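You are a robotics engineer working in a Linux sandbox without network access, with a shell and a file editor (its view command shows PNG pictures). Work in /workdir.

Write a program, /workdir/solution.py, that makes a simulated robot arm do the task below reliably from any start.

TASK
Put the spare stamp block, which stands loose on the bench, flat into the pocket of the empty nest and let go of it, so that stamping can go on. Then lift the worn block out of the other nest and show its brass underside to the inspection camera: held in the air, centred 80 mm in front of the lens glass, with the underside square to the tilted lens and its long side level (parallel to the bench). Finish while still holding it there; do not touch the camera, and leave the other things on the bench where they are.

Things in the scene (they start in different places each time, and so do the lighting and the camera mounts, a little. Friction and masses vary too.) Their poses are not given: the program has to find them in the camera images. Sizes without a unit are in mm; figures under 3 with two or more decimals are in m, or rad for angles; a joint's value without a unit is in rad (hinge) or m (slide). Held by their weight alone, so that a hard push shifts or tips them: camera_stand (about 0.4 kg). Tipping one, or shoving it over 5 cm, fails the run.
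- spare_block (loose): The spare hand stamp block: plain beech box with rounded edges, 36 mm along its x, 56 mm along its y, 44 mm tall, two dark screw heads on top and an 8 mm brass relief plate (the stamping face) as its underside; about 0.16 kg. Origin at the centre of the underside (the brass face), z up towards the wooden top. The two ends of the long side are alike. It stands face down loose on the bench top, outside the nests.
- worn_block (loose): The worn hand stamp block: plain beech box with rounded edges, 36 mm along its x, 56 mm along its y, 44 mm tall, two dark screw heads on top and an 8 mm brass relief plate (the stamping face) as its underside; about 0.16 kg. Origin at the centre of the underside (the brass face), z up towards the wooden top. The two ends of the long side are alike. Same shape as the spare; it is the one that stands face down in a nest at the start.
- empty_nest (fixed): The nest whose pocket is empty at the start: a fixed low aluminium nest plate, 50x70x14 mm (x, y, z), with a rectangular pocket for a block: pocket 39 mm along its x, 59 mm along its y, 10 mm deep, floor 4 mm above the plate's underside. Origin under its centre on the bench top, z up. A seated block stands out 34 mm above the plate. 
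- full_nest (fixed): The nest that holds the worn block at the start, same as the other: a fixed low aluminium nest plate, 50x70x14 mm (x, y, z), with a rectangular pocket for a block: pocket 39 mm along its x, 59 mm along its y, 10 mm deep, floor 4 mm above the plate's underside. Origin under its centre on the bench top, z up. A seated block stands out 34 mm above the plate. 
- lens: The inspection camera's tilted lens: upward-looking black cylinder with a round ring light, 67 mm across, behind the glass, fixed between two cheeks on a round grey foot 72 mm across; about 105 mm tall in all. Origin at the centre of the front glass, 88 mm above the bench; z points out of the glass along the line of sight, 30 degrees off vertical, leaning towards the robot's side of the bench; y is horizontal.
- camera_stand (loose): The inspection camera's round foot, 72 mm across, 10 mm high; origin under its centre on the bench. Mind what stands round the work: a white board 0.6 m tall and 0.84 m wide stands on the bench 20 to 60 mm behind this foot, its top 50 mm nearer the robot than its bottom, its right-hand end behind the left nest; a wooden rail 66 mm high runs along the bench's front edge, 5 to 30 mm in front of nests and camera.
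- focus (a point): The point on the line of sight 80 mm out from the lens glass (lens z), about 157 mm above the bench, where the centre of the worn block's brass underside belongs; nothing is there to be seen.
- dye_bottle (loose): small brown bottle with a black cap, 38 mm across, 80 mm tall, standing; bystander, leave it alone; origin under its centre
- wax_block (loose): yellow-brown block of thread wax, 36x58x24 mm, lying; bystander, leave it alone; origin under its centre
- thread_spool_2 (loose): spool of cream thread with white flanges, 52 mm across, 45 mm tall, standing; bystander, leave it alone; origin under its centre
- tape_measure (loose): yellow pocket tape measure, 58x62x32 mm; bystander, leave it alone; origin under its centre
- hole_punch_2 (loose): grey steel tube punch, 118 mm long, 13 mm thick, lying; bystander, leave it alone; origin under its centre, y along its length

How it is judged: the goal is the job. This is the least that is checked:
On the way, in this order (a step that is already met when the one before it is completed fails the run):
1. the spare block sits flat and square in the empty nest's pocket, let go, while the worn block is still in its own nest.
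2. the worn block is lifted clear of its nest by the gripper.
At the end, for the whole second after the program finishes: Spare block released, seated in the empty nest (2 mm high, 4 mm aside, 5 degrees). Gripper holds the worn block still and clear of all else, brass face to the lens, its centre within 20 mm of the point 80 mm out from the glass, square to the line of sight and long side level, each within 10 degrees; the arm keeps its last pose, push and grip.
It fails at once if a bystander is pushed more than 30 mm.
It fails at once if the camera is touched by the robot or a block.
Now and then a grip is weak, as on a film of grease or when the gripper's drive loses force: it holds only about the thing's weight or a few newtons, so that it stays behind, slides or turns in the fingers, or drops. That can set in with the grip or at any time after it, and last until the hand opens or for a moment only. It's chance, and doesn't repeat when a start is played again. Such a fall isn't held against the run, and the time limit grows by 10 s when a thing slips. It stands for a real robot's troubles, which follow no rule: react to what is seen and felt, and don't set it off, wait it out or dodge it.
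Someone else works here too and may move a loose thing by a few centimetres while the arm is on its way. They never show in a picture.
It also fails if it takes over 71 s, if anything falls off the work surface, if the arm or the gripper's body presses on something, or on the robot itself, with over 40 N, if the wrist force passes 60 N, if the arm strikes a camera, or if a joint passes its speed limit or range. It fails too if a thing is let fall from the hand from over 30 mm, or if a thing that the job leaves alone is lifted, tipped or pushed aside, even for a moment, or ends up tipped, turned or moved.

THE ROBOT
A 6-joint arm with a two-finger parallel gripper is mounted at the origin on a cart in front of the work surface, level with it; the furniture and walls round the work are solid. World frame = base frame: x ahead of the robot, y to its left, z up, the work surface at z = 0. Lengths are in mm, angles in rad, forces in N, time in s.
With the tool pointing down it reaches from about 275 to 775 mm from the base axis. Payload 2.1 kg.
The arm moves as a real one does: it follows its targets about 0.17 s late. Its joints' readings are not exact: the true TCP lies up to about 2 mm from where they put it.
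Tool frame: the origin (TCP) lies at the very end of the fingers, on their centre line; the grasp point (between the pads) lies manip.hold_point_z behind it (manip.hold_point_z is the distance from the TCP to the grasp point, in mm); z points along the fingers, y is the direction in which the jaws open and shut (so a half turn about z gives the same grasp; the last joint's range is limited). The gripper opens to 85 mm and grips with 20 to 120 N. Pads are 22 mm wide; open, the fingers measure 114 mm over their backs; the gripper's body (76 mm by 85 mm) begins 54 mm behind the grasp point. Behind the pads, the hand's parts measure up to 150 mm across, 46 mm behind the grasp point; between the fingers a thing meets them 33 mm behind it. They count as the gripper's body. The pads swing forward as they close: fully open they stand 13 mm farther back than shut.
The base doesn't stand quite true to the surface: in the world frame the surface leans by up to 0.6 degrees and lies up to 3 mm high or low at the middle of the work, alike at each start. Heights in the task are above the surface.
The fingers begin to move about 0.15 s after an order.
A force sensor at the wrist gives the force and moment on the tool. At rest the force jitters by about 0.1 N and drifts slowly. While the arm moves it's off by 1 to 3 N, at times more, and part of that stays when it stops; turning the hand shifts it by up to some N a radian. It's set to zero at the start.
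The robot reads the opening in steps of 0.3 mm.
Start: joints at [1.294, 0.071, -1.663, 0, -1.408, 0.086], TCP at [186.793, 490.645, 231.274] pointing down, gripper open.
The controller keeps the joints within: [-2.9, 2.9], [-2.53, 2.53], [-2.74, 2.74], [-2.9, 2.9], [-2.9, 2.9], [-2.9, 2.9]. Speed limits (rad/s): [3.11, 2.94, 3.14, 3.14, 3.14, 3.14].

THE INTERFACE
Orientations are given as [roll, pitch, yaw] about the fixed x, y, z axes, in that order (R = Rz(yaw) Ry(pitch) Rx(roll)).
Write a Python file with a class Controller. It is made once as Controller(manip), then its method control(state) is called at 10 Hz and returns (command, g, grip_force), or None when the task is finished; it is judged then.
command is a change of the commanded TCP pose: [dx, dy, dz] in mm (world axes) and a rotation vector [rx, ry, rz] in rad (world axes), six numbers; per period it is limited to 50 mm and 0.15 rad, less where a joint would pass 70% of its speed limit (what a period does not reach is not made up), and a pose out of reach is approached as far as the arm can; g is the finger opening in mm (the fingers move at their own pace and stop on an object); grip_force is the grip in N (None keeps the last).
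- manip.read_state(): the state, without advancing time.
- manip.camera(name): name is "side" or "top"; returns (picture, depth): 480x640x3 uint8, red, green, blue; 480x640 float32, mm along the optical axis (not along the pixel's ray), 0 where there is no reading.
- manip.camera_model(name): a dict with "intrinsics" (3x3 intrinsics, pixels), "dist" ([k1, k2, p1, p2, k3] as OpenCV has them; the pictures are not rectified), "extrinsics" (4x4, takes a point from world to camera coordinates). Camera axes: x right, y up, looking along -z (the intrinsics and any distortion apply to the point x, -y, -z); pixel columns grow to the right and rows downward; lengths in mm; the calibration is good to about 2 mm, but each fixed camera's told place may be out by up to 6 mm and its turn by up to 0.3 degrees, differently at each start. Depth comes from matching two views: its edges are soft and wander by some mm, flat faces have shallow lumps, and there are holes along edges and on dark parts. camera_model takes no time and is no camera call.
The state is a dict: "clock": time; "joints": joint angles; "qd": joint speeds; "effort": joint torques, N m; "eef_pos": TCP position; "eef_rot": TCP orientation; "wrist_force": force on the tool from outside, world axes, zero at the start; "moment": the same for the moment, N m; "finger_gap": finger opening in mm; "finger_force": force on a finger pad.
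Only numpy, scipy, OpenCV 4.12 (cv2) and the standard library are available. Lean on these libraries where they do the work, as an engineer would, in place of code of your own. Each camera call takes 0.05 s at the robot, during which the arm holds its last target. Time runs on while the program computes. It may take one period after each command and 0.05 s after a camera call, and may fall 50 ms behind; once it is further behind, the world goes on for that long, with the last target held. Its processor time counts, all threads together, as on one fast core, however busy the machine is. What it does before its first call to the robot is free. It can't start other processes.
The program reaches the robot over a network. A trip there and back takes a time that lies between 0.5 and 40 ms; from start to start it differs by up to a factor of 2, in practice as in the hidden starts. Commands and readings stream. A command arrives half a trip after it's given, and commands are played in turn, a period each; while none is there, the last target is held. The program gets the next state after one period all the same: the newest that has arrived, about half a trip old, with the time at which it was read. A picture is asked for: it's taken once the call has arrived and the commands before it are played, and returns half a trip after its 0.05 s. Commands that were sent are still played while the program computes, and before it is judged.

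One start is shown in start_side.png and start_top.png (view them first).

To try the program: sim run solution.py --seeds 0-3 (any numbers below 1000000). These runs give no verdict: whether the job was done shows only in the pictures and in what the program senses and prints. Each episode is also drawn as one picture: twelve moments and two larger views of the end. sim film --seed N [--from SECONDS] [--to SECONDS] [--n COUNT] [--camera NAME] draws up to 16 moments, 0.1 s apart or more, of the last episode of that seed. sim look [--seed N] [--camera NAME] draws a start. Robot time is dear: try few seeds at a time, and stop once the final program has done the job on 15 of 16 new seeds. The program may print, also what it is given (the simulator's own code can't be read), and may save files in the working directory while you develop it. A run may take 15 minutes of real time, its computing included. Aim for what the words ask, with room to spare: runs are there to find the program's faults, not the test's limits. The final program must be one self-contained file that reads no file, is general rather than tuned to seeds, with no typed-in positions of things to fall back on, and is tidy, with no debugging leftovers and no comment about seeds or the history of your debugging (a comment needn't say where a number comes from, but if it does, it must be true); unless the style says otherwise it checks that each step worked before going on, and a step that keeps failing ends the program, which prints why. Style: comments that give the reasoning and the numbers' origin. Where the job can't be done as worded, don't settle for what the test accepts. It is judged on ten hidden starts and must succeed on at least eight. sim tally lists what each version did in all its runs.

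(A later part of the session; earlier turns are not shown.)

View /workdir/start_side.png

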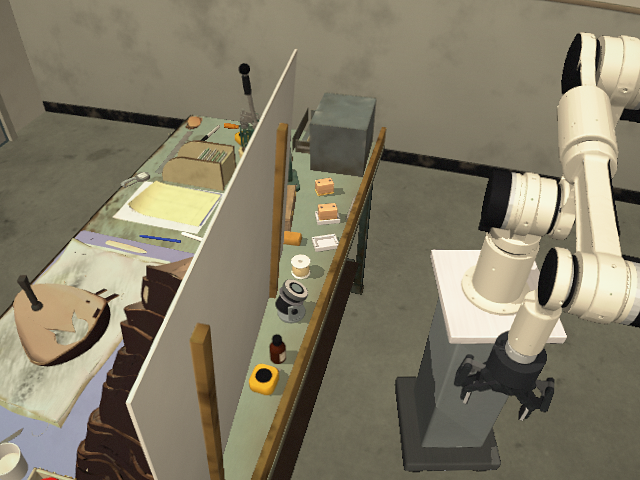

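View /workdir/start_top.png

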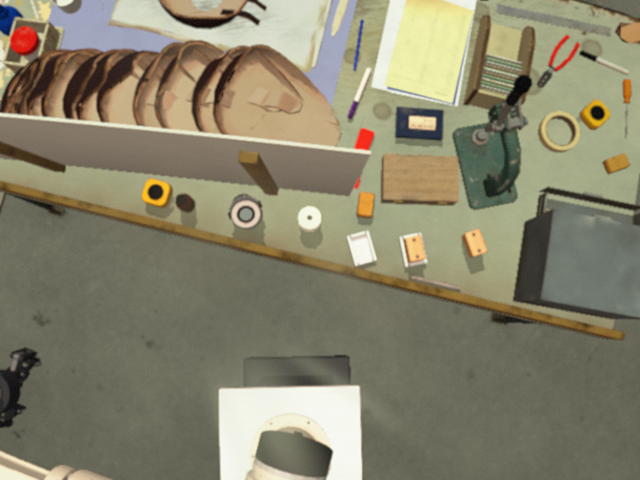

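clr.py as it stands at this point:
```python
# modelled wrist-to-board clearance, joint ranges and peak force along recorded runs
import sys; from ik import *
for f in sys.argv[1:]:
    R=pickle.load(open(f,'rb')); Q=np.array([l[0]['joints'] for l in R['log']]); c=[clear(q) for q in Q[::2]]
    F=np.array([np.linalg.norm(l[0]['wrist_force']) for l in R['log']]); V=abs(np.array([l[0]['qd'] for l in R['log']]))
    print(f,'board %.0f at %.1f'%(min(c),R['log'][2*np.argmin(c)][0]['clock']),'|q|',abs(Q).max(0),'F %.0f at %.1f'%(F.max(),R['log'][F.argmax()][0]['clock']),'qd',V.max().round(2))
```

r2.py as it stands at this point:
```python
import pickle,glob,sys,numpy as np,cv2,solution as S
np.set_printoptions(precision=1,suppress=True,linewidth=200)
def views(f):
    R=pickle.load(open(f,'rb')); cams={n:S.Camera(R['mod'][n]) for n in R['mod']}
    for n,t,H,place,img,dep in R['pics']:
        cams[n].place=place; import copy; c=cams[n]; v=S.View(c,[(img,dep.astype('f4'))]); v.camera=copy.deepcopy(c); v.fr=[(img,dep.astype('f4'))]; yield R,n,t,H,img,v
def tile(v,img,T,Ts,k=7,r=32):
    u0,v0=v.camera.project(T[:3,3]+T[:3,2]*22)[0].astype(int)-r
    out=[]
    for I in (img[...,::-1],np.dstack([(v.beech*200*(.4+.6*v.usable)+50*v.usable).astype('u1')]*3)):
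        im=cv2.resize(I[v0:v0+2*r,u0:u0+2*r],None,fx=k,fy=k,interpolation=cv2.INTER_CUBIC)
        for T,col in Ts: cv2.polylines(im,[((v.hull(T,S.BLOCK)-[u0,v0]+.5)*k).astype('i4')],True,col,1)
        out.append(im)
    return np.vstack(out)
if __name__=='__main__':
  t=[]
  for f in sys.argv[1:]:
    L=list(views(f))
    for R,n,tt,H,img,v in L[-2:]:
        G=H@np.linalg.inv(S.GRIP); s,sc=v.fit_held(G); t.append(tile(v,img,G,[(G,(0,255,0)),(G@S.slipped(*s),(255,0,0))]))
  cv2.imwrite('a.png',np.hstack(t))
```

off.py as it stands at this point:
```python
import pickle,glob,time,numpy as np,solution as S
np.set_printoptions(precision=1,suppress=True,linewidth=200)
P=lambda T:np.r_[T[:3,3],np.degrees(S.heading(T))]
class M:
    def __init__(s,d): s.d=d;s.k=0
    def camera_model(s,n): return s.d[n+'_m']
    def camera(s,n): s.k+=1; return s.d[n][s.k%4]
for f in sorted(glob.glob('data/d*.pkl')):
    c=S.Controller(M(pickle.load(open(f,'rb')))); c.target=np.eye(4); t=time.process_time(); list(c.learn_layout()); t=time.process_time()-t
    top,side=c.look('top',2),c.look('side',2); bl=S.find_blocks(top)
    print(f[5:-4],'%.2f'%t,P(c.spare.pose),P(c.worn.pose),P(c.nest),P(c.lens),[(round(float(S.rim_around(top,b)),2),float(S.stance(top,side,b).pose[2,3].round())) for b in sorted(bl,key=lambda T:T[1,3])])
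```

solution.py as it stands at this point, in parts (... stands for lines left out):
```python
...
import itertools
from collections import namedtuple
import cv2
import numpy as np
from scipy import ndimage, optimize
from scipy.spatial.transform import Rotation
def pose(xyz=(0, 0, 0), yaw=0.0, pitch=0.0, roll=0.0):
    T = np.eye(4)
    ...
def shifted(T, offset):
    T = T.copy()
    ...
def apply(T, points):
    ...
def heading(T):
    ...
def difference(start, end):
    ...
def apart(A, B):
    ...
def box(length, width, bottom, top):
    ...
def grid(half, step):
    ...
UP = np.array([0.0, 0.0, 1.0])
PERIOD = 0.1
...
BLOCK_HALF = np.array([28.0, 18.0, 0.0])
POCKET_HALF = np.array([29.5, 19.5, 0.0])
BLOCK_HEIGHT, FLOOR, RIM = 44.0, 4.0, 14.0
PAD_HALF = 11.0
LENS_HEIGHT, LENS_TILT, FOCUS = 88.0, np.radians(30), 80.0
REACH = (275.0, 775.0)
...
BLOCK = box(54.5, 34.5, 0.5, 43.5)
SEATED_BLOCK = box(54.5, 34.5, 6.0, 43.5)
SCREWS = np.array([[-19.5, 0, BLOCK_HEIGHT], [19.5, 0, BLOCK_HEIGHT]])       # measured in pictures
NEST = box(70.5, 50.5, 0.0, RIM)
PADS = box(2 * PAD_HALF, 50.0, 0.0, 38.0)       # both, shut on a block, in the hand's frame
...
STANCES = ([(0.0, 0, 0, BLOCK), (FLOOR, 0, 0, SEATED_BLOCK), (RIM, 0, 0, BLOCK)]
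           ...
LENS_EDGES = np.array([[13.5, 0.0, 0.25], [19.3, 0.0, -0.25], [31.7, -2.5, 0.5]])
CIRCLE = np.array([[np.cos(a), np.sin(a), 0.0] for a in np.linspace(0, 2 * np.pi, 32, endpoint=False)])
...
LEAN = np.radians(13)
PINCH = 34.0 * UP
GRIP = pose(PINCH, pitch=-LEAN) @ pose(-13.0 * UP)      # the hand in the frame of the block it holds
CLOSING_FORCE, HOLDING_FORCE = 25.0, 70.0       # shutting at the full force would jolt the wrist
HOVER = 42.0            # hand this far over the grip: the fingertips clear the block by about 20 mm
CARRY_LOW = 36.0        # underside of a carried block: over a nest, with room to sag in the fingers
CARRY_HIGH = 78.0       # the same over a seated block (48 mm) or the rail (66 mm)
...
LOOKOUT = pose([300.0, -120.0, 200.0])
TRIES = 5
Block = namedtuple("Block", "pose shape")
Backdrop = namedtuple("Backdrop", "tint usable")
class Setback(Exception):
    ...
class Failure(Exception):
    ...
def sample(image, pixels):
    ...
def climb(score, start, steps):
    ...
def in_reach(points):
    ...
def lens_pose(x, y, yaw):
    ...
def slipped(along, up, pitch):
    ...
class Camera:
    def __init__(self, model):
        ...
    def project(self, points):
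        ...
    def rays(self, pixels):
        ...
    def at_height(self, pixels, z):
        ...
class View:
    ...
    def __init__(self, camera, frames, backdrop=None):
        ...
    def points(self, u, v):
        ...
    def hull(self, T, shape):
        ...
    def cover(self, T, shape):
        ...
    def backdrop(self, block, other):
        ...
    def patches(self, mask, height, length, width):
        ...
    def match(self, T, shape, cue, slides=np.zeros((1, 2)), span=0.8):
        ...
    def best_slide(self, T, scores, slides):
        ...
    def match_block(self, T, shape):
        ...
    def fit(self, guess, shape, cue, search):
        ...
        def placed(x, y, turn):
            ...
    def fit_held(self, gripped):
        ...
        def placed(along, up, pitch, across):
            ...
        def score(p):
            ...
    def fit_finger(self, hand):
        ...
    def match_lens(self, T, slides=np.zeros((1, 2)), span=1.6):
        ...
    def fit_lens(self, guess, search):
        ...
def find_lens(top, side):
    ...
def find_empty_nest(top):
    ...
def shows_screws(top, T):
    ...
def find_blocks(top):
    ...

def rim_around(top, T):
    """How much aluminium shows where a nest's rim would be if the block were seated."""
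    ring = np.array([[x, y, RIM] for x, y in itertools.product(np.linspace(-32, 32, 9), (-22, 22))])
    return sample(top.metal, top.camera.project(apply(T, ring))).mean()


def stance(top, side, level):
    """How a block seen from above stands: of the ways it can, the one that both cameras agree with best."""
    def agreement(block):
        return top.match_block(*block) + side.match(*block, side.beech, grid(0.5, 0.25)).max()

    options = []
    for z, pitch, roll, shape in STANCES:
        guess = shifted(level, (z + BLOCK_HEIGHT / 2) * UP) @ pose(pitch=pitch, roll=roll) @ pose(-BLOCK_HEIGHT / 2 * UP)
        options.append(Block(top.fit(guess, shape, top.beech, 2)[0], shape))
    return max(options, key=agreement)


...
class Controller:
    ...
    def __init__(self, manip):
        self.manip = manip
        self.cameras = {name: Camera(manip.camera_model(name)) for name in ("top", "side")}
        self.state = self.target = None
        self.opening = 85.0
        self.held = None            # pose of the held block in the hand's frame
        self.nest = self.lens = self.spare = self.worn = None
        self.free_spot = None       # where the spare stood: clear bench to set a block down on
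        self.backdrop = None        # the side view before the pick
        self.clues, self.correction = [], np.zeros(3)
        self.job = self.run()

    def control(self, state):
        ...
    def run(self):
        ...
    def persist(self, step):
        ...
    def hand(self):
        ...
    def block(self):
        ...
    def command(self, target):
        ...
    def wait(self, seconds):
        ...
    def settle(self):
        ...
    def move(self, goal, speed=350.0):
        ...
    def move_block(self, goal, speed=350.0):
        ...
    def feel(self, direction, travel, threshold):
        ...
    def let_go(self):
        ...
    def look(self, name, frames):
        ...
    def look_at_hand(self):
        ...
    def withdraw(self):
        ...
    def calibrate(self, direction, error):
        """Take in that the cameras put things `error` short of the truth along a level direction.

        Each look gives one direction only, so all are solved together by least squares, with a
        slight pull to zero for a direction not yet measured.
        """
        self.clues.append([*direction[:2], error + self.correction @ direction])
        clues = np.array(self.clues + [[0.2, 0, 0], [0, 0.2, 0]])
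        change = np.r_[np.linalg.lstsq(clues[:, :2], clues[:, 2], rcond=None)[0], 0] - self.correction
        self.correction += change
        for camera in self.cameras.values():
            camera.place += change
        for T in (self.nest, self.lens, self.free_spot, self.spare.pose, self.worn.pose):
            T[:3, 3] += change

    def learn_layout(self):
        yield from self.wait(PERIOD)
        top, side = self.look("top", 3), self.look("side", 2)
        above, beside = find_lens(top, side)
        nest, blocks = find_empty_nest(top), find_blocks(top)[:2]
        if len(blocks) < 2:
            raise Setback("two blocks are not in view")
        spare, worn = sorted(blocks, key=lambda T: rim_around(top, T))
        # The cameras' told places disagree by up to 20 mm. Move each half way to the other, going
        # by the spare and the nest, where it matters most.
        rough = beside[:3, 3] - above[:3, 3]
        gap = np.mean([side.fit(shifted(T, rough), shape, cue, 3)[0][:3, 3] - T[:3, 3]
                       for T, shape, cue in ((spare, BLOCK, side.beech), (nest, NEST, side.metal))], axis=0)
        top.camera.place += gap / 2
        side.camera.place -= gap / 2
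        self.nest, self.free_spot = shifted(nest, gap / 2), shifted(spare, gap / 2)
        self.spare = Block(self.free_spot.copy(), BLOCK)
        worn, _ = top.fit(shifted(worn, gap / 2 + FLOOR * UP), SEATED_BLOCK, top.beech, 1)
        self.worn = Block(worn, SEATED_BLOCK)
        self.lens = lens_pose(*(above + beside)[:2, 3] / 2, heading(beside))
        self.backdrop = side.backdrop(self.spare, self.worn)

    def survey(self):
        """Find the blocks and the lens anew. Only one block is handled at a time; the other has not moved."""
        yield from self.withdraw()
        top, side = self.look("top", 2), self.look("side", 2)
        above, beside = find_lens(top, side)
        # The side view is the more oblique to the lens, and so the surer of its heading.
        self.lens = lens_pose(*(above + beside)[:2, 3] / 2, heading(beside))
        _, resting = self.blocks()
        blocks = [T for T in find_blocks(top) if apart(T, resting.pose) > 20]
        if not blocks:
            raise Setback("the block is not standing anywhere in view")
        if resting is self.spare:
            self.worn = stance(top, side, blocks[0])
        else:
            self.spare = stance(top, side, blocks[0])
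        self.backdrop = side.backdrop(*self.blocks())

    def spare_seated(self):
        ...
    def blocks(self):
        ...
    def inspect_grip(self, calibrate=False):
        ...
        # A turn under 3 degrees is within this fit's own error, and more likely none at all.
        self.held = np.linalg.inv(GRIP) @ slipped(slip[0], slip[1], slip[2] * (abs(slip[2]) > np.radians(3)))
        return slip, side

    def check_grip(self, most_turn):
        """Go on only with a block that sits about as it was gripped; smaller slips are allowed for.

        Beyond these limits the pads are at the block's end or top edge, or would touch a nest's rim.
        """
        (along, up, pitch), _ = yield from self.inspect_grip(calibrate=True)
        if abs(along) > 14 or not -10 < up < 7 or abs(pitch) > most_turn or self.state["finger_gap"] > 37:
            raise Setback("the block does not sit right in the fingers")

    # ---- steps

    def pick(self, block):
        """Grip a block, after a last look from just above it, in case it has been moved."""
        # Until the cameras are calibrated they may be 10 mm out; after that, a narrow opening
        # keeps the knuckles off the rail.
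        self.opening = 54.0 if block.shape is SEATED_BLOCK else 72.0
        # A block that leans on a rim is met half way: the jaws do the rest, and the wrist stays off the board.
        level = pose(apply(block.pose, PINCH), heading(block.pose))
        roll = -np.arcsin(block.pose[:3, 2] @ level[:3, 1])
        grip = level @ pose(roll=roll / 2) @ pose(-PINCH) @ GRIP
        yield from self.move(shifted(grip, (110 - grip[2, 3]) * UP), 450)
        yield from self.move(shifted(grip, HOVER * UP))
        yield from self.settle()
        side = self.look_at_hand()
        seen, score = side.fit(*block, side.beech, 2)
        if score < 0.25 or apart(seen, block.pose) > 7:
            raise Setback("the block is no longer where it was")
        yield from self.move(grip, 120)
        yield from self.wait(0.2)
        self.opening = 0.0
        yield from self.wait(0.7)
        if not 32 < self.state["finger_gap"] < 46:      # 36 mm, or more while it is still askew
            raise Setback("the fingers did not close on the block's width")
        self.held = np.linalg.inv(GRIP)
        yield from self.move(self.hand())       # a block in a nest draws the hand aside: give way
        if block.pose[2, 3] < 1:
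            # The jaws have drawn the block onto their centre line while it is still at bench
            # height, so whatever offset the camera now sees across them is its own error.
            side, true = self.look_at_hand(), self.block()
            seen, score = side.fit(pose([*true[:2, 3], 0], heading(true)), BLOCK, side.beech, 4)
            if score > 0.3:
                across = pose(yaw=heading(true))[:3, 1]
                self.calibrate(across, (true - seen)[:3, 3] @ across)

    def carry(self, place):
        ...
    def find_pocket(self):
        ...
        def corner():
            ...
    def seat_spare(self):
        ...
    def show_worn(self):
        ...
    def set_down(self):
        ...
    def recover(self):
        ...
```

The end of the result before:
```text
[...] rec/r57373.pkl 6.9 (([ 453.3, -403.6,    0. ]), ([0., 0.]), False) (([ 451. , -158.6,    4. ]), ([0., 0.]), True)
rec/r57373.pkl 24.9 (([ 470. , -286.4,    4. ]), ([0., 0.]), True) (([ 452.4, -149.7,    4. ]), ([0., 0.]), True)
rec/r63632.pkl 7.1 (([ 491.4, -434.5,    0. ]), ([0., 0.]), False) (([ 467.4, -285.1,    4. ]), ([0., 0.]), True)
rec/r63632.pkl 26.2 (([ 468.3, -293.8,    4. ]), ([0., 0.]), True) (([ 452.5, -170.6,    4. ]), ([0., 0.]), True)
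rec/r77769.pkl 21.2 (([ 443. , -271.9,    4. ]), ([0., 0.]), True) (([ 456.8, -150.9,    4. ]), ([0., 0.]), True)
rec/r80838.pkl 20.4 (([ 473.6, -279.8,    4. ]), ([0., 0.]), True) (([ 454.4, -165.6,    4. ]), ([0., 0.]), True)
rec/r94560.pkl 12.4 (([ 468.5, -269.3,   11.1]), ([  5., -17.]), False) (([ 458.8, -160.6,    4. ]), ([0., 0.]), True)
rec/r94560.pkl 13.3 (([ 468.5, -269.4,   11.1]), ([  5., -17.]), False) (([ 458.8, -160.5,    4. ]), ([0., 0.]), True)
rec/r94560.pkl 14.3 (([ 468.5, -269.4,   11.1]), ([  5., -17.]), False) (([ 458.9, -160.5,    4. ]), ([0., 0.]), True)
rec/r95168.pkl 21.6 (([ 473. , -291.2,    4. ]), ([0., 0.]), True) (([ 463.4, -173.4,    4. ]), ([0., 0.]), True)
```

```bash
cd /workdir; python3 - <<'E'
exec(open('ed.py').read())
rep("def stance(top, side, level):","def stance(top, side, level, nests):")
rep("    options = []\n","    if all(apart(level, nest) > 65 for nest in nests):      # too far to touch either\n        return Block(level, BLOCK)\n    options = []\n")
rep("self.nest = self.lens = self.spare = self.worn = None","self.nest = self.worn_nest = self.lens = self.spare = self.worn = None")
rep("for T in (self.nest, self.lens,","for T in (self.nest, self.worn_nest, self.lens,")
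rep("self.worn = Block(worn, SEATED_BLOCK)","self.worn, self.worn_nest = Block(worn, SEATED_BLOCK), shifted(worn, -FLOOR * UP)")
rep("""        if resting is self.spare:
            self.worn = stance(top, side, blocks[0])
        else:
            self.spare = stance(top, side, blocks[0])
""","""        found = stance(top, side, blocks[0], (self.nest, self.worn_nest))
        if resting is self.spare:
            self.worn = found
        else:
            self.spare = found
""")
rep("""        # Until the cameras are calibrated they may be 10 mm out; after that, a narrow opening
        # keeps the knuckles off the rail.
""","""        # The first pick must allow for cameras that are 10 mm out. In a nest they are calibrated
        # by then, and a narrow opening keeps the knuckles off the rail.
""")
save()
E
sed -i 's/S.stance(top,side,b)/S.stance(top,side,b,[b])/' off.py
(sim run devA.py --seeds 100; sim run devB.py --seeds 101) 2>&1 | grep -v -e ' cal ' -e 'True moved' -e printed -e fit_finger; python3 clr.py rec/r94560.pkl rec/r83021.pkl rec/r44299.pkl
```

```text
seed 100: ran (62.58 s, 0.3 s of it while the program computed)
  peaks (forces smoothed over 0.04 s; joint_speed as a share of its limit): {'wrist_N': 16.08, 'joint_speed': 0.49}
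      8.4 fit_held [ 1.3 -0.6  0.5] 0.58 pad 70
    9.7 s, seat_spare: STAGED DROP
     12.4 stance [ 468.4 -269.3   11.1   16.3] [  4.9 -16.9] seated=False nest [ 471.9 -281.4    0.    14.9]
     17.9 fit_held [ 0.3 -1.9 -0. ] 0.55 pad 66
    17.9 s, seat_spare: the block does not sit right in the fingers
     19.6 fit_held [-0.3 -2.3  0. ] 0.54 pad 66
     24.3 stance [ 465.8 -410.8    0.    43.1] [0. 0.] seated=False nest [ 472.4 -281.     0.    14.9]
     30.7 fit_held [-0.  -0.1  0.1] 0.57 pad 69
     36.8 pocket [-0.3 -0.3]
     42.5 stance [ 472.7 -281.8    4.    13.7] [0. 0.] seated=True nest [ 472.2 -281.     0.    14.9]
     47.3 fit_held [-0.4 -0.3 -0.3] 0.53 pad 70
    48.7 s, show_worn: STAGED DROP
     51.4 stance [ 465.5 -162.2   10.4  -16.6] [-10.4   3.1] seated=False nest [ 472.3 -281.1    0.    14.9]
     56.0 fit_held [ -0.3  -0.2 -11.3] 0.53 pad 70
     60.8 fit_held [  0.5  -0.2 -11.6] 0.59 pad 70
     61.1 fit_held [  0.5  -0.1 -11.7] 0.59 pad 70
    Done: the spare is seated and the worn block is held before the lens.
     61.1 rec 94560 lens [525.8 115.6  88.   22. ] q [ 0.2 -0.5 -2.3  0.2 -0.8 -1.8]
seed 100 drawn, picture: /workdir/pics/film_46_100.png
1 run
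seed 101: ran (67.65 s, 0.28 s of it while the program computed)
  peaks (forces smoothed over 0.04 s; joint_speed as a share of its limit): {'wrist_N': 20.77, 'joint_speed': 0.48}
      9.2 fit_held [-4.3 -1.   0.4] 0.51 pad 70
    10.6 s, seat_spare: STAGED DROP
     13.3 stance [ 469.3 -166.9   10.4   -2.4] [-10.9   0.7] seated=False nest [ 461.6 -166.5    0.    -6.4]
     18.5 fit_held [ -0.3  -0.5 -10.8] 0.51 pad 69
    18.5 s, seat_spare: the block does not sit right in the fingers
     21.3 fit_held [ -0.2  -0.3 -13. ] 0.60 pad 69
     26.2 stance [ 441.5 -407.2    0.   -22.7] [0. 0.] seated=False nest [ 461.8 -166.6    0.    -6.4]
     33.5 fit_held [-1.9 -1.  -0. ] 0.50 pad 70
     39.8 pocket [-1.3 -0.7]
     45.5 stance [ 462.5 -166.1    4.    -6.3] [0. 0.] seated=True nest [ 461.9 -166.4    0.    -6.4]
     50.4 fit_held [-0.9 -0.3  0. ] 0.56 pad 70
    51.8 s, show_worn: STAGED DROP
     54.5 stance [ 443.7 -281.5   11.1    3.3] [-1.5 17.6] seated=False nest [ 461.7 -166.4    0.    -6.4]
     59.3 fit_held [-0.2  0.   1.3] 0.46 pad 67
     62.1 rec 83021 lens [523.1 108.3  88.    0.4] q [ 0.1 -0.5 -2.4  0.1 -0.8 -1.3]
     63.1 fit_held [ 1.5 -2.3  4.5] 0.42 pad 67
     63.4 fit_held [ 1.7 -2.5  6.1] 0.41 pad 67
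     64.5 fit_held [ 0.8 -2.5  0. ] 0.41 pad 67
     64.8 fit_held [ 0.4 -2.4  0. ] 0.44 pad 67
     65.8 fit_held [ 1.2 -2.   0.6] 0.39 pad 67
     66.2 fit_held [ 1.4 -1.9 -0.2] 0.39 pad 67
    Done: the spare is seated and the worn block is held before the lens.
     66.2 rec 83021 lens [523.1 108.3  88.    0.4] q [ 0.3 -0.5 -2.4  0.1 -0.7 -1.5]
seed 101 drawn, picture: /workdir/pics/film_47_101.png
1 run
rec/r94560.pkl board 50 at 11.3 |q| [1.29 0.63 2.35 0.44 1.45 1.83] F 15 at 20.9 qd 1.52
rec/r83021.pkl board 55 at 32.1 |q| [1.29 0.72 2.41 0.38 1.45 1.73] F 22 at 42.5 qd 1.48
rec/r44299.pkl board 60 at 14.3 |q| [1.29 0.65 2.38 0.43 1.45 1.45] F 16 at 40.0 qd 1.4
```

```bash
cd /workdir; cat > r6.py <<'E'
from r2 import *
t=[]
for f in sorted(glob.glob('rec/r*.pkl')):
    R=pickle.load(open(f,'rb')); g=[(round(l[0]['clock']),round(l[0]['finger_gap'],1)) for l in R['log'] if l[3] is not None]
    print(f,[g[i] for i in range(len(g)) if i==0 or g[i][1]!=g[i-1][1]])
for f,ts in(('rec/r83021.pkl',(59.3,66.2)),('rec/r94560.pkl',(17.9,19.6,61.1))):
    L=list(views(f))
    for tt in ts:
        x=min([x for x in L if x[1]=='side'],key=lambda x:abs(x[2]-tt)); G=x[3]@np.linalg.inv(S.GRIP); t.append(tile(x[5],x[4],G,[(G,(0,255,0))],7,26)[:364])
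cv2.imwrite('a.png',np.hstack(t))
E
python3 r6.py
```

View /workdir/a.png

```text
rec/r22221.pkl [(11, 35.5), (11, 34.5), (29, 35.5), (29, 34.8), (29, 34.5)]
rec/r24530.pkl [(11, 35.5), (11, 34.5), (29, 35.5), (29, 34.8), (29, 34.5)]
rec/r44299.pkl [(6, 35.5), (6, 34.5), (9, 39.5), (9, 53.3), (10, 53.9), (23, 37.9), (23, 36.2), (35, 35.5), (36, 34.5), (53, 35.5), (53, 34.8), (54, 34.5), (55, 39.5), (55, 53.3), (55, 53.9), (62, 35.5), (62, 34.8), (62, 34.5)]
rec/r44713.pkl [(11, 35.5), (11, 35.8), (11, 35.5), (19, 34.8), (37, 34.5)]
rec/r48387.pkl [(6, 35.5), (6, 34.5), (10, 35.8), (10, 34.2), (24, 35.5), (24, 34.8), (24, 34.5)]
rec/r53218.pkl [(6, 35.5), (6, 35.8), (7, 34.5)]
rec/r53372.pkl [(6, 34.8), (6, 34.5), (12, 34.8), (29, 34.5), (31, 35.2)]
rec/r53850.pkl [(11, 34.5)]
rec/r55982.pkl [(6, 34.5)]
rec/r57373.pkl [(11, 35.5), (11, 35.8), (11, 34.2), (29, 34.8), (29, 34.5)]
rec/r63632.pkl [(11, 35.5), (12, 34.5), (30, 35.5), (30, 34.8), (31, 34.5)]
rec/r77769.pkl [(6, 34.5), (25, 34.8), (25, 34.5)]
rec/r80838.pkl [(6, 34.5), (24, 34.8), (24, 34.5)]
rec/r83021.pkl [(6, 35.5), (6, 34.5), (10, 39.2), (10, 53.3), (10, 53.9), (17, 35.5), (17, 34.8), (17, 34.5), (30, 35.5), (30, 34.5), (49, 35.5), (49, 34.8), (50, 34.5), (51, 39.5), (51, 53.3), (52, 53.9), (58, 38.5), (58, 36.9)]
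rec/r94560.pkl [(6, 35.5), (6, 34.5), (9, 39.5), (9, 53.3), (9, 53.9), (16, 39.9), (17, 37.9), (29, 35.8), (29, 34.8), (36, 34.5), (37, 34.8), (46, 35.5), (46, 34.8), (47, 34.5), (48, 39.5), (48, 53.3), (48, 53.9), (55, 35.5), (55, 34.5)]
rec/r95168.pkl [(6, 35.5), (6, 34.5), (26, 35.5), (26, 34.8), (26, 34.5)]
```

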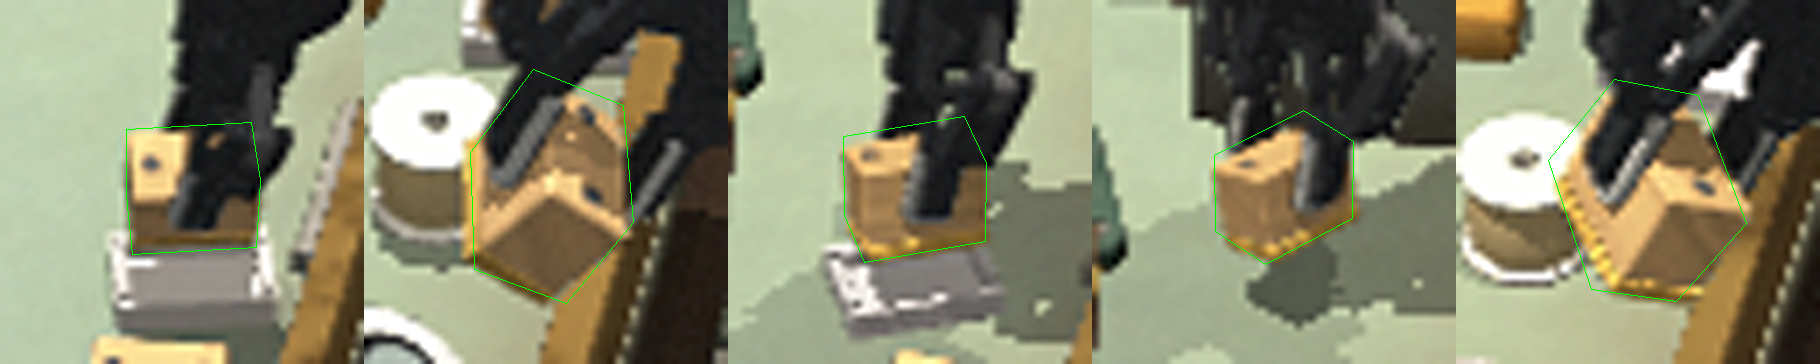

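```bash
cd /workdir; python3 - <<'E'
exec(open('ed.py').read())
rep("""        Beyond these limits the pads are at the block's end or top edge, or would touch a nest's rim.
""","""        Beyond these limits the pads are at the block's end or top edge, or would touch a nest's
        rim. A square grip reads 34.2 to 35.8 mm; a block jammed askew reads more.
""")
rep('self.state["finger_gap"] > 37','self.state["finger_gap"] > 36')
rep("# A block that leans on a rim is met half way: the jaws do the rest, and the wrist stays off the board.","# A block that leans sideways on a rim is met only half way, for the sake of board and rail.")
save()
E
cat solution.py; awk 'length>120' solution.py
```

```text
"""Seat the spare stamp block in the empty nest, then show the worn one to the inspection camera.

The top camera gives the layout. The side camera, which still sees the work when the arm is over
it, checks each step and measures how a block sits in the hand. The pocket leaves only 1.5 mm a
side, less than the cameras and the arm are good for, so its walls are found by touch.

Units are mm, rad, N and s. Poses are 4x4 matrices. A block's or nest's frame has its origin under
its centre, x along its LONG side and z up. The hand's frame is the tool frame turned over, so that
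an upright hand and an upright block have parallel axes, with the jaws along y.
"""
import itertools
from collections import namedtuple

import cv2
import numpy as np
from scipy import ndimage, optimize
from scipy.spatial.transform import Rotation


def pose(xyz=(0, 0, 0), yaw=0.0, pitch=0.0, roll=0.0):
    T = np.eye(4)
    T[:3, :3] = Rotation.from_euler("xyz", [roll, pitch, yaw]).as_matrix()
    T[:3, 3] = xyz
    return T


def shifted(T, offset):
    T = T.copy()
    T[:3, 3] += offset
    return T


def apply(T, points):
    return points @ T[:3, :3].T + T[:3, 3]


def heading(T):
    """Yaw of the long side. Both ends are alike, so take the one that points away from the robot."""
    return (np.arctan2(T[1, 0], T[0, 0]) + np.pi / 2) % np.pi - np.pi / 2


def difference(start, end):
    """Shift and rotation vector, in world axes, that take one pose to the other."""
    return np.r_[end[:3, 3] - start[:3, 3], Rotation.from_matrix(end[:3, :3] @ start[:3, :3].T).as_rotvec()]


def apart(A, B):
    return np.linalg.norm(A[:2, 3] - B[:2, 3])


def box(length, width, bottom, top):
    return np.array(list(itertools.product((-length / 2, length / 2), (-width / 2, width / 2), (bottom, top))))


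def grid(half, step):
    line = np.arange(-half, half + step / 2, step)
    return np.array(list(itertools.product(line, line)))


UP = np.array([0.0, 0.0, 1.0])
PERIOD = 0.1

# Sizes from the task.
BLOCK_HALF = np.array([28.0, 18.0, 0.0])
POCKET_HALF = np.array([29.5, 19.5, 0.0])
BLOCK_HEIGHT, FLOOR, RIM = 44.0, 4.0, 14.0
PAD_HALF = 11.0
LENS_HEIGHT, LENS_TILT, FOCUS = 88.0, np.radians(30), 80.0
REACH = (275.0, 775.0)

# Outlines as the cameras see them. The rounded edges take about 1.5 mm off the block, and the
# nest's rim hides the lowest 6 mm of a seated one (both fitted to pictures).
BLOCK = box(54.5, 34.5, 0.5, 43.5)
SEATED_BLOCK = box(54.5, 34.5, 6.0, 43.5)
SCREWS = np.array([[-19.5, 0, BLOCK_HEIGHT], [19.5, 0, BLOCK_HEIGHT]])       # measured in pictures
NEST = box(70.5, 50.5, 0.0, RIM)
PADS = box(2 * PAD_HALF, 50.0, 0.0, 38.0)       # both, shut on a block, in the hand's frame
# Height, pitch, roll and outline of a block: on the bench, seated, flat on a rim, or with one end or
# one side in the pocket and the other 10 mm higher on the rim.
STANCES = ([(0.0, 0, 0, BLOCK), (FLOOR, 0, 0, SEATED_BLOCK), (RIM, 0, 0, BLOCK)]
           + [(10.0, sign * np.radians(11), 0, BLOCK) for sign in (-1, 1)]
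           + [(10.0, 0, sign * np.radians(18), BLOCK) for sign in (-1, 1)])
# The circles on the lens, measured in pictures: radius, height over the glass, and weight (positive
# where the inside is the brighter). They are the glass, the black bezel and the ring light.
LENS_EDGES = np.array([[13.5, 0.0, 0.25], [19.3, 0.0, -0.25], [31.7, -2.5, 0.5]])
CIRCLE = np.array([[np.cos(a), np.sin(a), 0.0] for a in np.linspace(0, 2 * np.pi, 32, endpoint=False)])

# The wrist housing, 325 mm up the tool, reaches about 85 mm ahead of an upright hand and would
# strike the board's end. Leaning 13 degrees towards the robot draws it back by 73 mm; much more
# would bring the knuckles down on the rail. The pads hold the upper half of the block, which keeps
# their tips 10 mm over a nest's rim.
LEAN = np.radians(13)
PINCH = 34.0 * UP
GRIP = pose(PINCH, pitch=-LEAN) @ pose(-13.0 * UP)      # the hand in the frame of the block it holds
CLOSING_FORCE, HOLDING_FORCE = 25.0, 70.0       # shutting at the full force would jolt the wrist
HOVER = 42.0            # hand this far over the grip: the fingertips clear the block by about 20 mm
CARRY_LOW = 36.0        # underside of a carried block: over a nest, with room to sag in the fingers
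CARRY_HIGH = 78.0       # the same over a seated block (48 mm) or the rail (66 mm)
# In front of the bench and upright: from here the arm hides nothing from the top camera.
LOOKOUT = pose([300.0, -120.0, 200.0])
TRIES = 5

Block = namedtuple("Block", "pose shape")
Backdrop = namedtuple("Backdrop", "tint usable")


class Setback(Exception):
    """A step did not work, and may be tried again."""


class Failure(Exception):
    """The job cannot be finished."""


# ---------------------------------------------------------------------------------------- vision

def sample(image, pixels):
    return ndimage.map_coordinates(image, [pixels[..., 1], pixels[..., 0]], order=1, mode="nearest")


def climb(score, start, steps):
    """The nearest maximum of score(parameters) and its value; steps gives each parameter's scale."""
    start, steps, n = np.asarray(start, float), np.asarray(steps, float), len(start)
    simplex = np.r_[np.zeros((1, n)), np.eye(n)] - 1 / (n + 1)
    best = optimize.minimize(lambda x: -score(start + x * steps), np.zeros(n), method="Nelder-Mead",
                             options=dict(initial_simplex=simplex, xatol=0.04, fatol=1.0, maxfev=60 * n))
    return start + best.x * steps, -best.fun


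def in_reach(points):
    radius = np.hypot(points[..., 0], points[..., 1])
    return (radius > REACH[0]) & (radius < REACH[1]) & (points[..., 0] > 0)


def lens_pose(x, y, yaw):
    return pose([x, y, LENS_HEIGHT], yaw, -LENS_TILT)


def slipped(along, up, pitch):
    """A block's pose relative to where it was gripped: the jaws leave it these three freedoms."""
    return pose(PINCH + [along, 0, up], pitch=pitch) @ pose(-PINCH)


class Camera:
    def __init__(self, model):
        flip = np.diag([1.0, -1.0, -1.0])       # to OpenCV's camera axes
        self.K, self.dist = model["intrinsics"], model["dist"]
        self.R = flip @ model["extrinsics"][:3, :3]
        self.place = -self.R.T @ flip @ model["extrinsics"][:3, 3]
        self.bench_tint = self.bench_level = None       # as this camera sees them, from its first picture

    def project(self, points):
        local = (np.reshape(points, (-1, 3)) - self.place) @ self.R.T
        return cv2.projectPoints(local, np.zeros(3), np.zeros(3), self.K, self.dist)[0][:, 0]

    def rays(self, pixels):
        flat = cv2.undistortPoints(np.reshape(pixels, (-1, 1, 2)).astype(float), self.K, self.dist)[:, 0]
        return np.c_[flat, np.ones(len(flat))] @ self.R

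    def at_height(self, pixels, z):
        rays = self.rays(pixels)
        return self.place + rays * (z - self.place[2]) / rays[:, 2:]


class View:
    """A picture, with the means to fit known shapes to it.

    Depth is too lumpy for anything but telling things apart by height, so poses come from
    outlines. These are sought in log colour ratios, taken relative to the bench's own, which
    neither shadows nor the colour of the light change.
    """

    def __init__(self, camera, frames, backdrop=None):
        self.camera = camera
        colour = sum(picture.astype(np.float32) for picture, _ in frames) / len(frames)
        readings = sum((depth > 0).astype(np.float32) for _, depth in frames)
        self.depth = sum(depth for _, depth in frames) / np.maximum(readings, 1)
        self.grey = cv2.GaussianBlur(cv2.cvtColor(colour, cv2.COLOR_RGB2GRAY), (0, 0), 0.5)
        red, green, blue = cv2.split(cv2.log(colour + 8))
        if camera.bench_tint is None:
            v, u = np.mgrid[:480:6, :640:6].reshape(2, -1)
            points = self.points(u, v)
            bench = in_reach(points) & (abs(points[:, 2]) < 15) & (points[:, 0] < 600)
            camera.bench_level = np.median(points[bench, 2])
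            camera.bench_tint = [np.median(c[v[bench], u[bench]]) for c in (red - blue, green - blue)]
        # Measured against the bench: red/blue is up by 0.2 to 0.55 on beech; green/blue is down by
        # about 0.17 on aluminium, up by at most 0.25 on beech and by over 0.35 on rail and wax.
        # The ratios of very dark pixels are only noise.
        warm, yellow = red - blue - camera.bench_tint[0], green - blue - camera.bench_tint[1]
        beech = np.clip((warm - 0.03) / 0.3, 0, 1) * (colour[..., 0] > 45)
        spots = cv2.morphologyEx(self.grey, cv2.MORPH_BLACKHAT, np.ones((5, 5))) / (self.grey + 20)
        self.spots = cv2.GaussianBlur(np.minimum(spots, 1) * (cv2.blur(beech, (7, 7)) > 0.6), (0, 0), 0.7)
        self.tint = np.array([warm - yellow, yellow])
        if backdrop is None:
            clutter = cv2.morphologyEx((yellow > 0.28).astype(np.uint8), cv2.MORPH_OPEN, np.ones((4, 4)))
            self.usable = 1 - cv2.dilate(clutter, np.ones((5, 5))).astype(np.float32)
        else:
            # Rail and thread are much like beech, but they were there before: keep what has changed hue.
            beech *= np.clip((np.hypot(*(self.tint - backdrop.tint)) - 0.05) / 0.05, 0, 1)
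            self.usable = backdrop.usable
        self.beech = cv2.GaussianBlur(beech, (0, 0), 0.6)
        self.metal = cv2.GaussianBlur(np.clip(-yellow / 0.18, 0, 1), (0, 0), 0.6)

    def points(self, u, v):
        return self.camera.place + self.camera.rays(np.c_[u, v]) * self.depth[v, u, None]

    def hull(self, T, shape):
        return cv2.convexHull(self.camera.project(apply(T, shape)).astype(np.float32))[:, 0]

    def cover(self, T, shape):
        """The pixels that a shape covers, and two more all round."""
        corners = self.hull(T, shape).round().astype(np.int32)
        mask = cv2.fillConvexPoly(np.zeros(self.grey.shape, np.uint8), corners, 1)
        return cv2.dilate(mask, np.ones((5, 5))) > 0

    def backdrop(self, block, other):
        """The scene without the block that is to be handled. In front of its twin, nothing can be told."""
        return Backdrop(np.where(self.cover(*block), -1, self.tint), 1 - self.cover(*other).astype(np.float32))

    def patches(self, mask, height, length, width):
        """Level poses of the patches in a top view that lie within these ranges of size."""
        mask = cv2.morphologyEx(mask.astype(np.uint8), cv2.MORPH_CLOSE, np.ones((3, 3)))
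        mask = cv2.morphologyEx(mask, cv2.MORPH_OPEN, cv2.getStructuringElement(cv2.MORPH_ELLIPSE, (11, 11)))
        labels, _ = ndimage.label(mask)
        for label, (rows, columns) in enumerate(ndimage.find_objects(labels), 1):
            v, u = np.nonzero((labels[rows, columns] == label) & (self.depth[rows, columns] > 0))
            u, v = u + columns.start, v + rows.start
            if not 150 < len(u) < 1500:
                continue
            z = np.percentile(self.points(u, v)[:, 2], 65) - self.camera.bench_level
            flat = self.camera.at_height(np.c_[u, v], 0.7 * z)[:, :2].astype(np.float32)
            centre, (a, b), angle = cv2.minAreaRect(flat)
            sizes = zip((z, max(a, b), min(a, b)), (height, length, width))
            if in_reach(np.array(centre)) and all(low < size < high for size, (low, high) in sizes):
                yield pose([*centre, 0], heading(pose(yaw=np.radians(angle if a > b else angle + 90))))

    def match(self, T, shape, cue, slides=np.zeros((1, 2)), span=0.8):
        """Mean fall of the cue across a shape's outline (0.7 at best), for each slide in pixels."""
        corners = self.hull(T, shape)
        sides = np.roll(corners, -1, axis=0) - corners
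        lengths = np.linalg.norm(sides, axis=1) + 1e-6
        along = np.linspace(0.1, 0.9, 14)
        points = (corners[:, None] + along[:, None] * sides[:, None]).reshape(-1, 2) + slides[:, None]
        outward = span * np.repeat(sides[:, ::-1] * [1, -1] / lengths[:, None], len(along), axis=0)
        fall = (sample(cue, points - outward) - sample(cue, points + outward)) * sample(self.usable, points)
        return fall @ np.repeat(lengths / lengths.sum() / len(along), len(along))

    def best_slide(self, T, scores, slides):
        """Where, at its own height, the best of these slides in the picture puts a pose."""
        return self.camera.at_height(self.camera.project(T[:3, 3]) + slides[scores.argmax()], T[2, 3])[0]

    def match_block(self, T, shape):
        """A block's outline and, for what that leaves open, its two dark screw heads."""
        return self.match(T, shape, self.beech)[0] + 0.3 * sample(self.spots, self.camera.project(apply(T, SCREWS))).sum()

    def fit(self, guess, shape, cue, search):
        """Pose and score of a shape within search pixels of a guess, whose height and tilt are kept."""
        slides = grid(search, 1.0)
        offset = self.best_slide(guess, self.match(guess, shape, cue, slides, 1.5), slides) - guess[:3, 3]

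        def placed(x, y, turn):
            return shifted(guess @ pose(yaw=turn), [x, y, 0])

        best, score = climb(lambda p: self.match(placed(*p), shape, cue)[0], [*offset[:2], 0], [2, 2, 0.07])
        return placed(*best), score

    def fit_held(self, gripped):
        """How a block has slipped from the pose it was gripped in, and the score of its outline there.

        The fingers hide much of the outline, so the search first goes by area: cover the most
        beech and the least of anything else, the black hand and its pads counting neither way.
        Seen end on, the outline shows neither a turn nor a slide along the line of sight. The
        screw heads give the turn, and of equally good fits the smaller slip is taken. The fit may
        also shift 2 or 3 mm across the jaws: that is the calibration's error, and it would
        otherwise pass for a long slide.
        """
        centre = self.camera.project(gripped[:3, 3])[0]
        per_mm = self.camera.project(apply(gripped, np.eye(3)[[0, 2]])) - centre
        hand = (self.grey < 60) | self.cover(gripped @ GRIP, PADS)
        votes = (2 * self.beech - 1) * self.usable * (~hand | (self.beech > 0.5))
        votes = cv2.getRectSubPix(votes.astype(np.float32), (101, 101), tuple(centre.round()))

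        def placed(along, up, pitch, across):
            return shifted(gripped @ slipped(along, up, pitch), across * gripped[:3, 1])

        def score(p):
            cost = 0.008 * np.hypot(p[0], p[1]) + 0.15 * abs(p[2]) + 0.004 * p[3] ** 2
            return self.match_block(placed(*p), BLOCK) - cost

        offsets, starts = grid(24, 1.5), []
        for pitch in np.radians(np.arange(-36, 37, 4)):
            corners = self.hull(gripped @ slipped(0, 0, pitch), BLOCK) - centre.round() + 32
            cover = cv2.fillConvexPoly(np.zeros((65, 65), np.uint8), (16 * corners).astype(np.int32), 1, shift=4)
            areas = cv2.matchTemplate(votes, cover.astype(np.float32), cv2.TM_CCORR) / cover.sum()
            best = (sample(areas, 18 + offsets @ per_mm) - 0.002 * np.linalg.norm(offsets, axis=1)).argmax()
            starts.append([*offsets[best], pitch, 0])
< truncated lines 297-474 >
... -5 * change[:3] / max(distance, 5)))
                yield from self.wait(0.4)
                raise Setback("the hand ran into something")

    def move_block(self, goal, speed=350.0):
        yield from self.move(goal @ np.linalg.inv(self.held), speed)

    def feel(self, direction, travel, threshold):
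        """Creep along a direction until something pushes back; returns whether it did.

        At 8 mm/s the arm's lag carries it some 2 mm past the touch, which is 10 to 25 N at its
        measured stiffness. Sideways pushes are read from the moment about the sensor, 0.2 m above
        the block: it is several times quieter than the force, so a wall is felt before even a
        weak grip gives way.
        """
        yield from self.wait(0.3)
        before = self.state
        lever = np.cross(-0.2 * UP, -direction)
        for _ in range(int(travel / 0.8) + 2):
            yield from self.command(shifted(self.target, 0.8 * direction))
            if abs(direction[2]) > 0.5:
                push = (before["wrist_force"] - self.state["wrist_force"]) @ direction
            else:
                push = (self.state["moment"] - before["moment"]) @ lever / (lever @ lever)
            if push > threshold:
                yield from self.command(shifted(self.target, -0.8 * direction))
                yield from self.wait(0.2)
                return True
        return False

    def let_go(self):
        self.held, self.opening = None, 52.0
        yield from self.move(self.hand())       # take the load off first
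        yield from self.wait(0.4)
        if self.state["finger_gap"] < 45:
            raise Setback("the fingers did not open")

    # ---- looking

    def look(self, name, frames):
        return View(self.cameras[name], [self.manip.camera(name) for _ in range(frames)])

    def look_at_hand(self):
        return View(self.cameras["side"], [self.manip.camera("side")], self.backdrop)

    def withdraw(self):
        """Rise clear of the blocks and the rail, then draw back out of the top camera's way."""
        yield from self.move(shifted(self.target, max(0, 95 - self.target[2, 3]) * UP))
        yield from self.move(LOOKOUT)
        yield from self.settle()

    def calibrate(self, direction, error):
        """Take in that the cameras put things `error` short of the truth along a level direction.

        Each look gives one direction only, so all are solved together by least squares, with a
        slight pull to zero for a direction not yet measured.
        """
        self.clues.append([*direction[:2], error + self.correction @ direction])
        clues = np.array(self.clues + [[0.2, 0, 0], [0, 0.2, 0]])
        change = np.r_[np.linalg.lstsq(clues[:, :2], clues[:, 2], rcond=None)[0], 0] - self.correction
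        self.correction += change
        for camera in self.cameras.values():
            camera.place += change
        for T in (self.nest, self.worn_nest, self.lens, self.free_spot, self.spare.pose, self.worn.pose):
            T[:3, 3] += change

    def learn_layout(self):
        yield from self.wait(PERIOD)
        top, side = self.look("top", 3), self.look("side", 2)
        above, beside = find_lens(top, side)
        nest, blocks = find_empty_nest(top), find_blocks(top)[:2]
        if len(blocks) < 2:
            raise Setback("two blocks are not in view")
        spare, worn = sorted(blocks, key=lambda T: rim_around(top, T))
        # The cameras' told places disagree by up to 20 mm. Move each half way to the other, going
        # by the spare and the nest, where it matters most.
        rough = beside[:3, 3] - above[:3, 3]
        gap = np.mean([side.fit(shifted(T, rough), shape, cue, 3)[0][:3, 3] - T[:3, 3]
                       for T, shape, cue in ((spare, BLOCK, side.beech), (nest, NEST, side.metal))], axis=0)
        top.camera.place += gap / 2
        side.camera.place -= gap / 2
        self.nest, self.free_spot = shifted(nest, gap / 2), shifted(spare, gap / 2)
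        self.spare = Block(self.free_spot.copy(), BLOCK)
        worn, _ = top.fit(shifted(worn, gap / 2 + FLOOR * UP), SEATED_BLOCK, top.beech, 1)
        self.worn, self.worn_nest = Block(worn, SEATED_BLOCK), shifted(worn, -FLOOR * UP)
        self.lens = lens_pose(*(above + beside)[:2, 3] / 2, heading(beside))
        self.backdrop = side.backdrop(self.spare, self.worn)

    def survey(self):
        """Find the blocks and the lens anew. Only one block is handled at a time; the other has not moved."""
        yield from self.withdraw()
        top, side = self.look("top", 2), self.look("side", 2)
        above, beside = find_lens(top, side)
        # The side view is the more oblique to the lens, and so the surer of its heading.
        self.lens = lens_pose(*(above + beside)[:2, 3] / 2, heading(beside))
        _, resting = self.blocks()
        blocks = [T for T in find_blocks(top) if apart(T, resting.pose) > 20]
        if not blocks:
            raise Setback("the block is not standing anywhere in view")
        found = stance(top, side, blocks[0], (self.nest, self.worn_nest))
        if resting is self.spare:
            self.worn = found
        else:
            self.spare = found
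        self.backdrop = side.backdrop(*self.blocks())

    def spare_seated(self):
        """Seen as low as the pocket's floor, and within the pocket's play plus the cameras' error."""
        twist = abs(heading(np.linalg.inv(self.nest) @ self.spare.pose))
        return self.spare.shape is SEATED_BLOCK and apart(self.spare.pose, self.nest) < 4.5 and twist < np.radians(6)

    def blocks(self):
        """The block to be handled next, and the other."""
        return (self.worn, self.spare) if self.spare_seated() else (self.spare, self.worn)

    def inspect_grip(self, calibrate=False):
        """Measure how the block sits in the fingers; returns its slip (along, up, pitch) and the view."""
        yield from self.settle()
        side, hand = self.look_at_hand(), self.hand()
        if calibrate:
            offset, contrast = side.fit_finger(hand)
            if contrast > 0.5:      # a stripe with beech on both sides scores about 0.8
                self.calibrate(pose(yaw=heading(hand))[:3, 0], -offset)
        slip, score = side.fit_held(hand @ np.linalg.inv(GRIP))
        if score < 0.12:
            raise Setback("the block is not seen in the fingers")
        # A turn under 3 degrees is within this fit's own error, and more likely none at all.
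        self.held = np.linalg.inv(GRIP) @ slipped(slip[0], slip[1], slip[2] * (abs(slip[2]) > np.radians(3)))
        return slip, side

    def check_grip(self, most_turn):
        """Go on only with a block that sits about as it was gripped; smaller slips are allowed for.

        Beyond these limits the pads are at the block's end or top edge, or would touch a nest's
        rim. A square grip reads 34.2 to 35.8 mm; a block jammed askew reads more.
        """
        (along, up, pitch), _ = yield from self.inspect_grip(calibrate=True)
        if abs(along) > 14 or not -10 < up < 7 or abs(pitch) > most_turn or self.state["finger_gap"] > 36:
            raise Setback("the block does not sit right in the fingers")

    # ---- steps

    def pick(self, block):
        """Grip a block, after a last look from just above it, in case it has been moved."""
        # The first pick must allow for cameras that are 10 mm out. In a nest they are calibrated
        # by then, and a narrow opening keeps the knuckles off the rail.
        self.opening = 54.0 if block.shape is SEATED_BLOCK else 72.0
        # A block that leans sideways on a rim is met only half way, for the sake of board and rail.
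        level = pose(apply(block.pose, PINCH), heading(block.pose))
        roll = -np.arcsin(block.pose[:3, 2] @ level[:3, 1])
        grip = level @ pose(roll=roll / 2) @ pose(-PINCH) @ GRIP
        yield from self.move(shifted(grip, (110 - grip[2, 3]) * UP), 450)
        yield from self.move(shifted(grip, HOVER * UP))
        yield from self.settle()
        side = self.look_at_hand()
        seen, score = side.fit(*block, side.beech, 2)
        if score < 0.25 or apart(seen, block.pose) > 7:
            raise Setback("the block is no longer where it was")
        yield from self.move(grip, 120)
        yield from self.wait(0.2)
        self.opening = 0.0
        yield from self.wait(0.7)
        if not 32 < self.state["finger_gap"] < 46:      # 36 mm, or more while it is still askew
            raise Setback("the fingers did not close on the block's width")
        self.held = np.linalg.inv(GRIP)
        yield from self.move(self.hand())       # a block in a nest draws the hand aside: give way
        if block.pose[2, 3] < 1:
            # The jaws have drawn the block onto their centre line while it is still at bench
            # height, so whatever offset the camera now sees across them is its own error.
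            side, true = self.look_at_hand(), self.block()
            seen, score = side.fit(pose([*true[:2, 3], 0], heading(true)), BLOCK, side.beech, 4)
            if score > 0.3:
                across = pose(yaw=heading(true))[:3, 1]
                self.calibrate(across, (true - seen)[:3, 3] @ across)

    def carry(self, place):
        """Lift the block and bring it low over a place, passing no higher than what lies between calls for."""
        start, (_, other) = self.block(), self.blocks()
        path = np.linspace(start[:2, 3], place[:2, 3], 30)
        crossing = np.linalg.norm(path - other.pose[:2, 3], axis=1).min() < 80 or apart(start, place) > 350
        height = CARRY_HIGH if crossing else CARRY_LOW
        yield from self.move(shifted(self.target, max(0, height - start[2, 3]) * UP))
        for z in (height, CARRY_LOW):
            yield from self.move(pose([*place[:2, 3], z], heading(place)) @ GRIP)

    def find_pocket(self):
        """The pocket's pose as the arm and the held block feel it, at a height inside the pocket.

        The block is tipped so that one corner hangs lowest. That corner is lowered into the
        pocket, 6 mm from two walls, and slid against each. The tilts let it sink 5 mm, half the
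        pocket's depth, before the underside meets the opposite rim. It is the corner nearest the
        robot on the right: tipping that way keeps the wrist off the board and the hand off the rail.
        """
        tilt = np.radians([6, 9])
        to_nest = np.linalg.inv(self.nest)

        def corner():
            return apply(to_nest @ self.block(), -BLOCK_HALF)

        # No wall to be felt means that the corner came down on the rim: try again further in.
        for inset in (6, 12):
            start = -POCKET_HALF + [inset, inset, RIM + 3]
            yield from self.move_block(self.nest @ pose(start, 0, -tilt[0], tilt[1]) @ pose(BLOCK_HALF), 150)
            if not (yield from self.feel(-UP, 3 + RIM - FLOOR + 3, 2.0)):
                raise Setback("the block did not touch the nest")
            centre = corner()
            yield from self.move(shifted(self.hand(), 1.2 * UP))
            for axis in (1, 0):
                inward = self.nest[:3, axis]
                if not (yield from self.feel(-inward, inset + 8, 1.0)):
                    break
                # The block leans over the wall and meets it at the rim, 4 mm above its corner.
                centre[axis] = corner()[axis] - 4 * np.tan(tilt[axis]) + POCKET_HALF[axis]
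                yield from self.move(shifted(self.hand(), 1.5 * inward))
            else:
                return self.nest @ pose(centre)
            yield from self.move(shifted(self.hand(), 7 * UP))
        raise Setback("the pocket's walls were not felt")

    def seat_spare(self):
        if self.spare_seated():
            return
        yield from self.pick(self.spare)
        yield from self.carry(self.nest)
        yield from self.check_grip(np.radians(6))       # between board and rail there is no room to undo more
        pocket = yield from self.find_pocket()
        # From where the corner sank to, the rim is 5 mm up and the floor 5 mm down.
        yield from self.move_block(shifted(pocket, 8 * UP))
        yield from self.feel(-UP, 8 + 5 + 2, 4.0)
        if self.block()[2, 3] > pocket[2, 3] + 1:
            raise Setback("the block stopped on the rim")
        yield from self.let_go()
        yield from self.survey()
        if not self.spare_seated():
            raise Setback("the spare is not seen seated")

    def show_worn(self):
        yield from self.pick(self.worn)
        yield from self.move(shifted(self.target, (CARRY_LOW - self.worn.pose[2, 3]) * UP))
        yield from self.check_grip(np.radians(15))
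        # Rise over the camera (105 mm) before crossing. Of the two level ways round, this one
        # keeps the last joint well inside its range.
        yield from self.move(shifted(self.target, (130 - CARRY_LOW) * UP))
        presented = pose(FOCUS * UP, np.pi / 2)
        for _ in range(3):
            yield from self.move_block(self.lens @ presented)
            yield from self.wait(0.2)
            first, _ = yield from self.inspect_grip()
            slip, side = yield from self.inspect_grip()
            if abs(slip[2]) > np.radians(20) or slip[1] < -12:
                break
            lens, score = side.fit_lens(self.lens, 14)
            if score > 0.5 and apart(lens, self.lens) > 10:     # the stand is loose and may have been moved
                self.lens = lens
            error = difference(self.block(), self.lens @ presented)
            still = np.all(abs(slip - first) < [2, 2, np.radians(3)])
            # Half of what the task allows; less than that is within the camera's own error.
            if still and np.linalg.norm(error[:3]) < 10 and np.linalg.norm(error[3:]) < np.radians(5):
                return
        raise Setback("the block does not stay put in the fingers")

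    def set_down(self):
        """Put the held block on clear bench, by touch all the way if the camera cannot find it."""
        yield from self.carry(self.free_spot)
        try:
            yield from self.inspect_grip()
        except Setback:
            if self.held is None:
                raise
            yield from self.feel(-UP, CARRY_LOW + 4, 2.0)
        else:
            lowest = apply(self.block(), BLOCK)[:, 2].min()
            yield from self.move(shifted(self.target, (5 - lowest) * UP), 150)
            yield from self.feel(-UP, 12, 2.0)

    def recover(self):
        """Empty the hand and look at the scene again."""
        if self.held is not None:
            yield from self.set_down()
        if self.opening == 0:
            yield from self.let_go()
        yield from self.survey()
        return self.match(T, shape, self.beech)[0] + 0.3 * sample(self.spots, self.camera.project(apply(T, SCREWS))).sum()
        guess = shifted(level, (z + BLOCK_HEIGHT / 2) * UP) @ pose(pitch=pitch, roll=roll) @ pose(-BLOCK_HEIGHT / 2 * UP)
```

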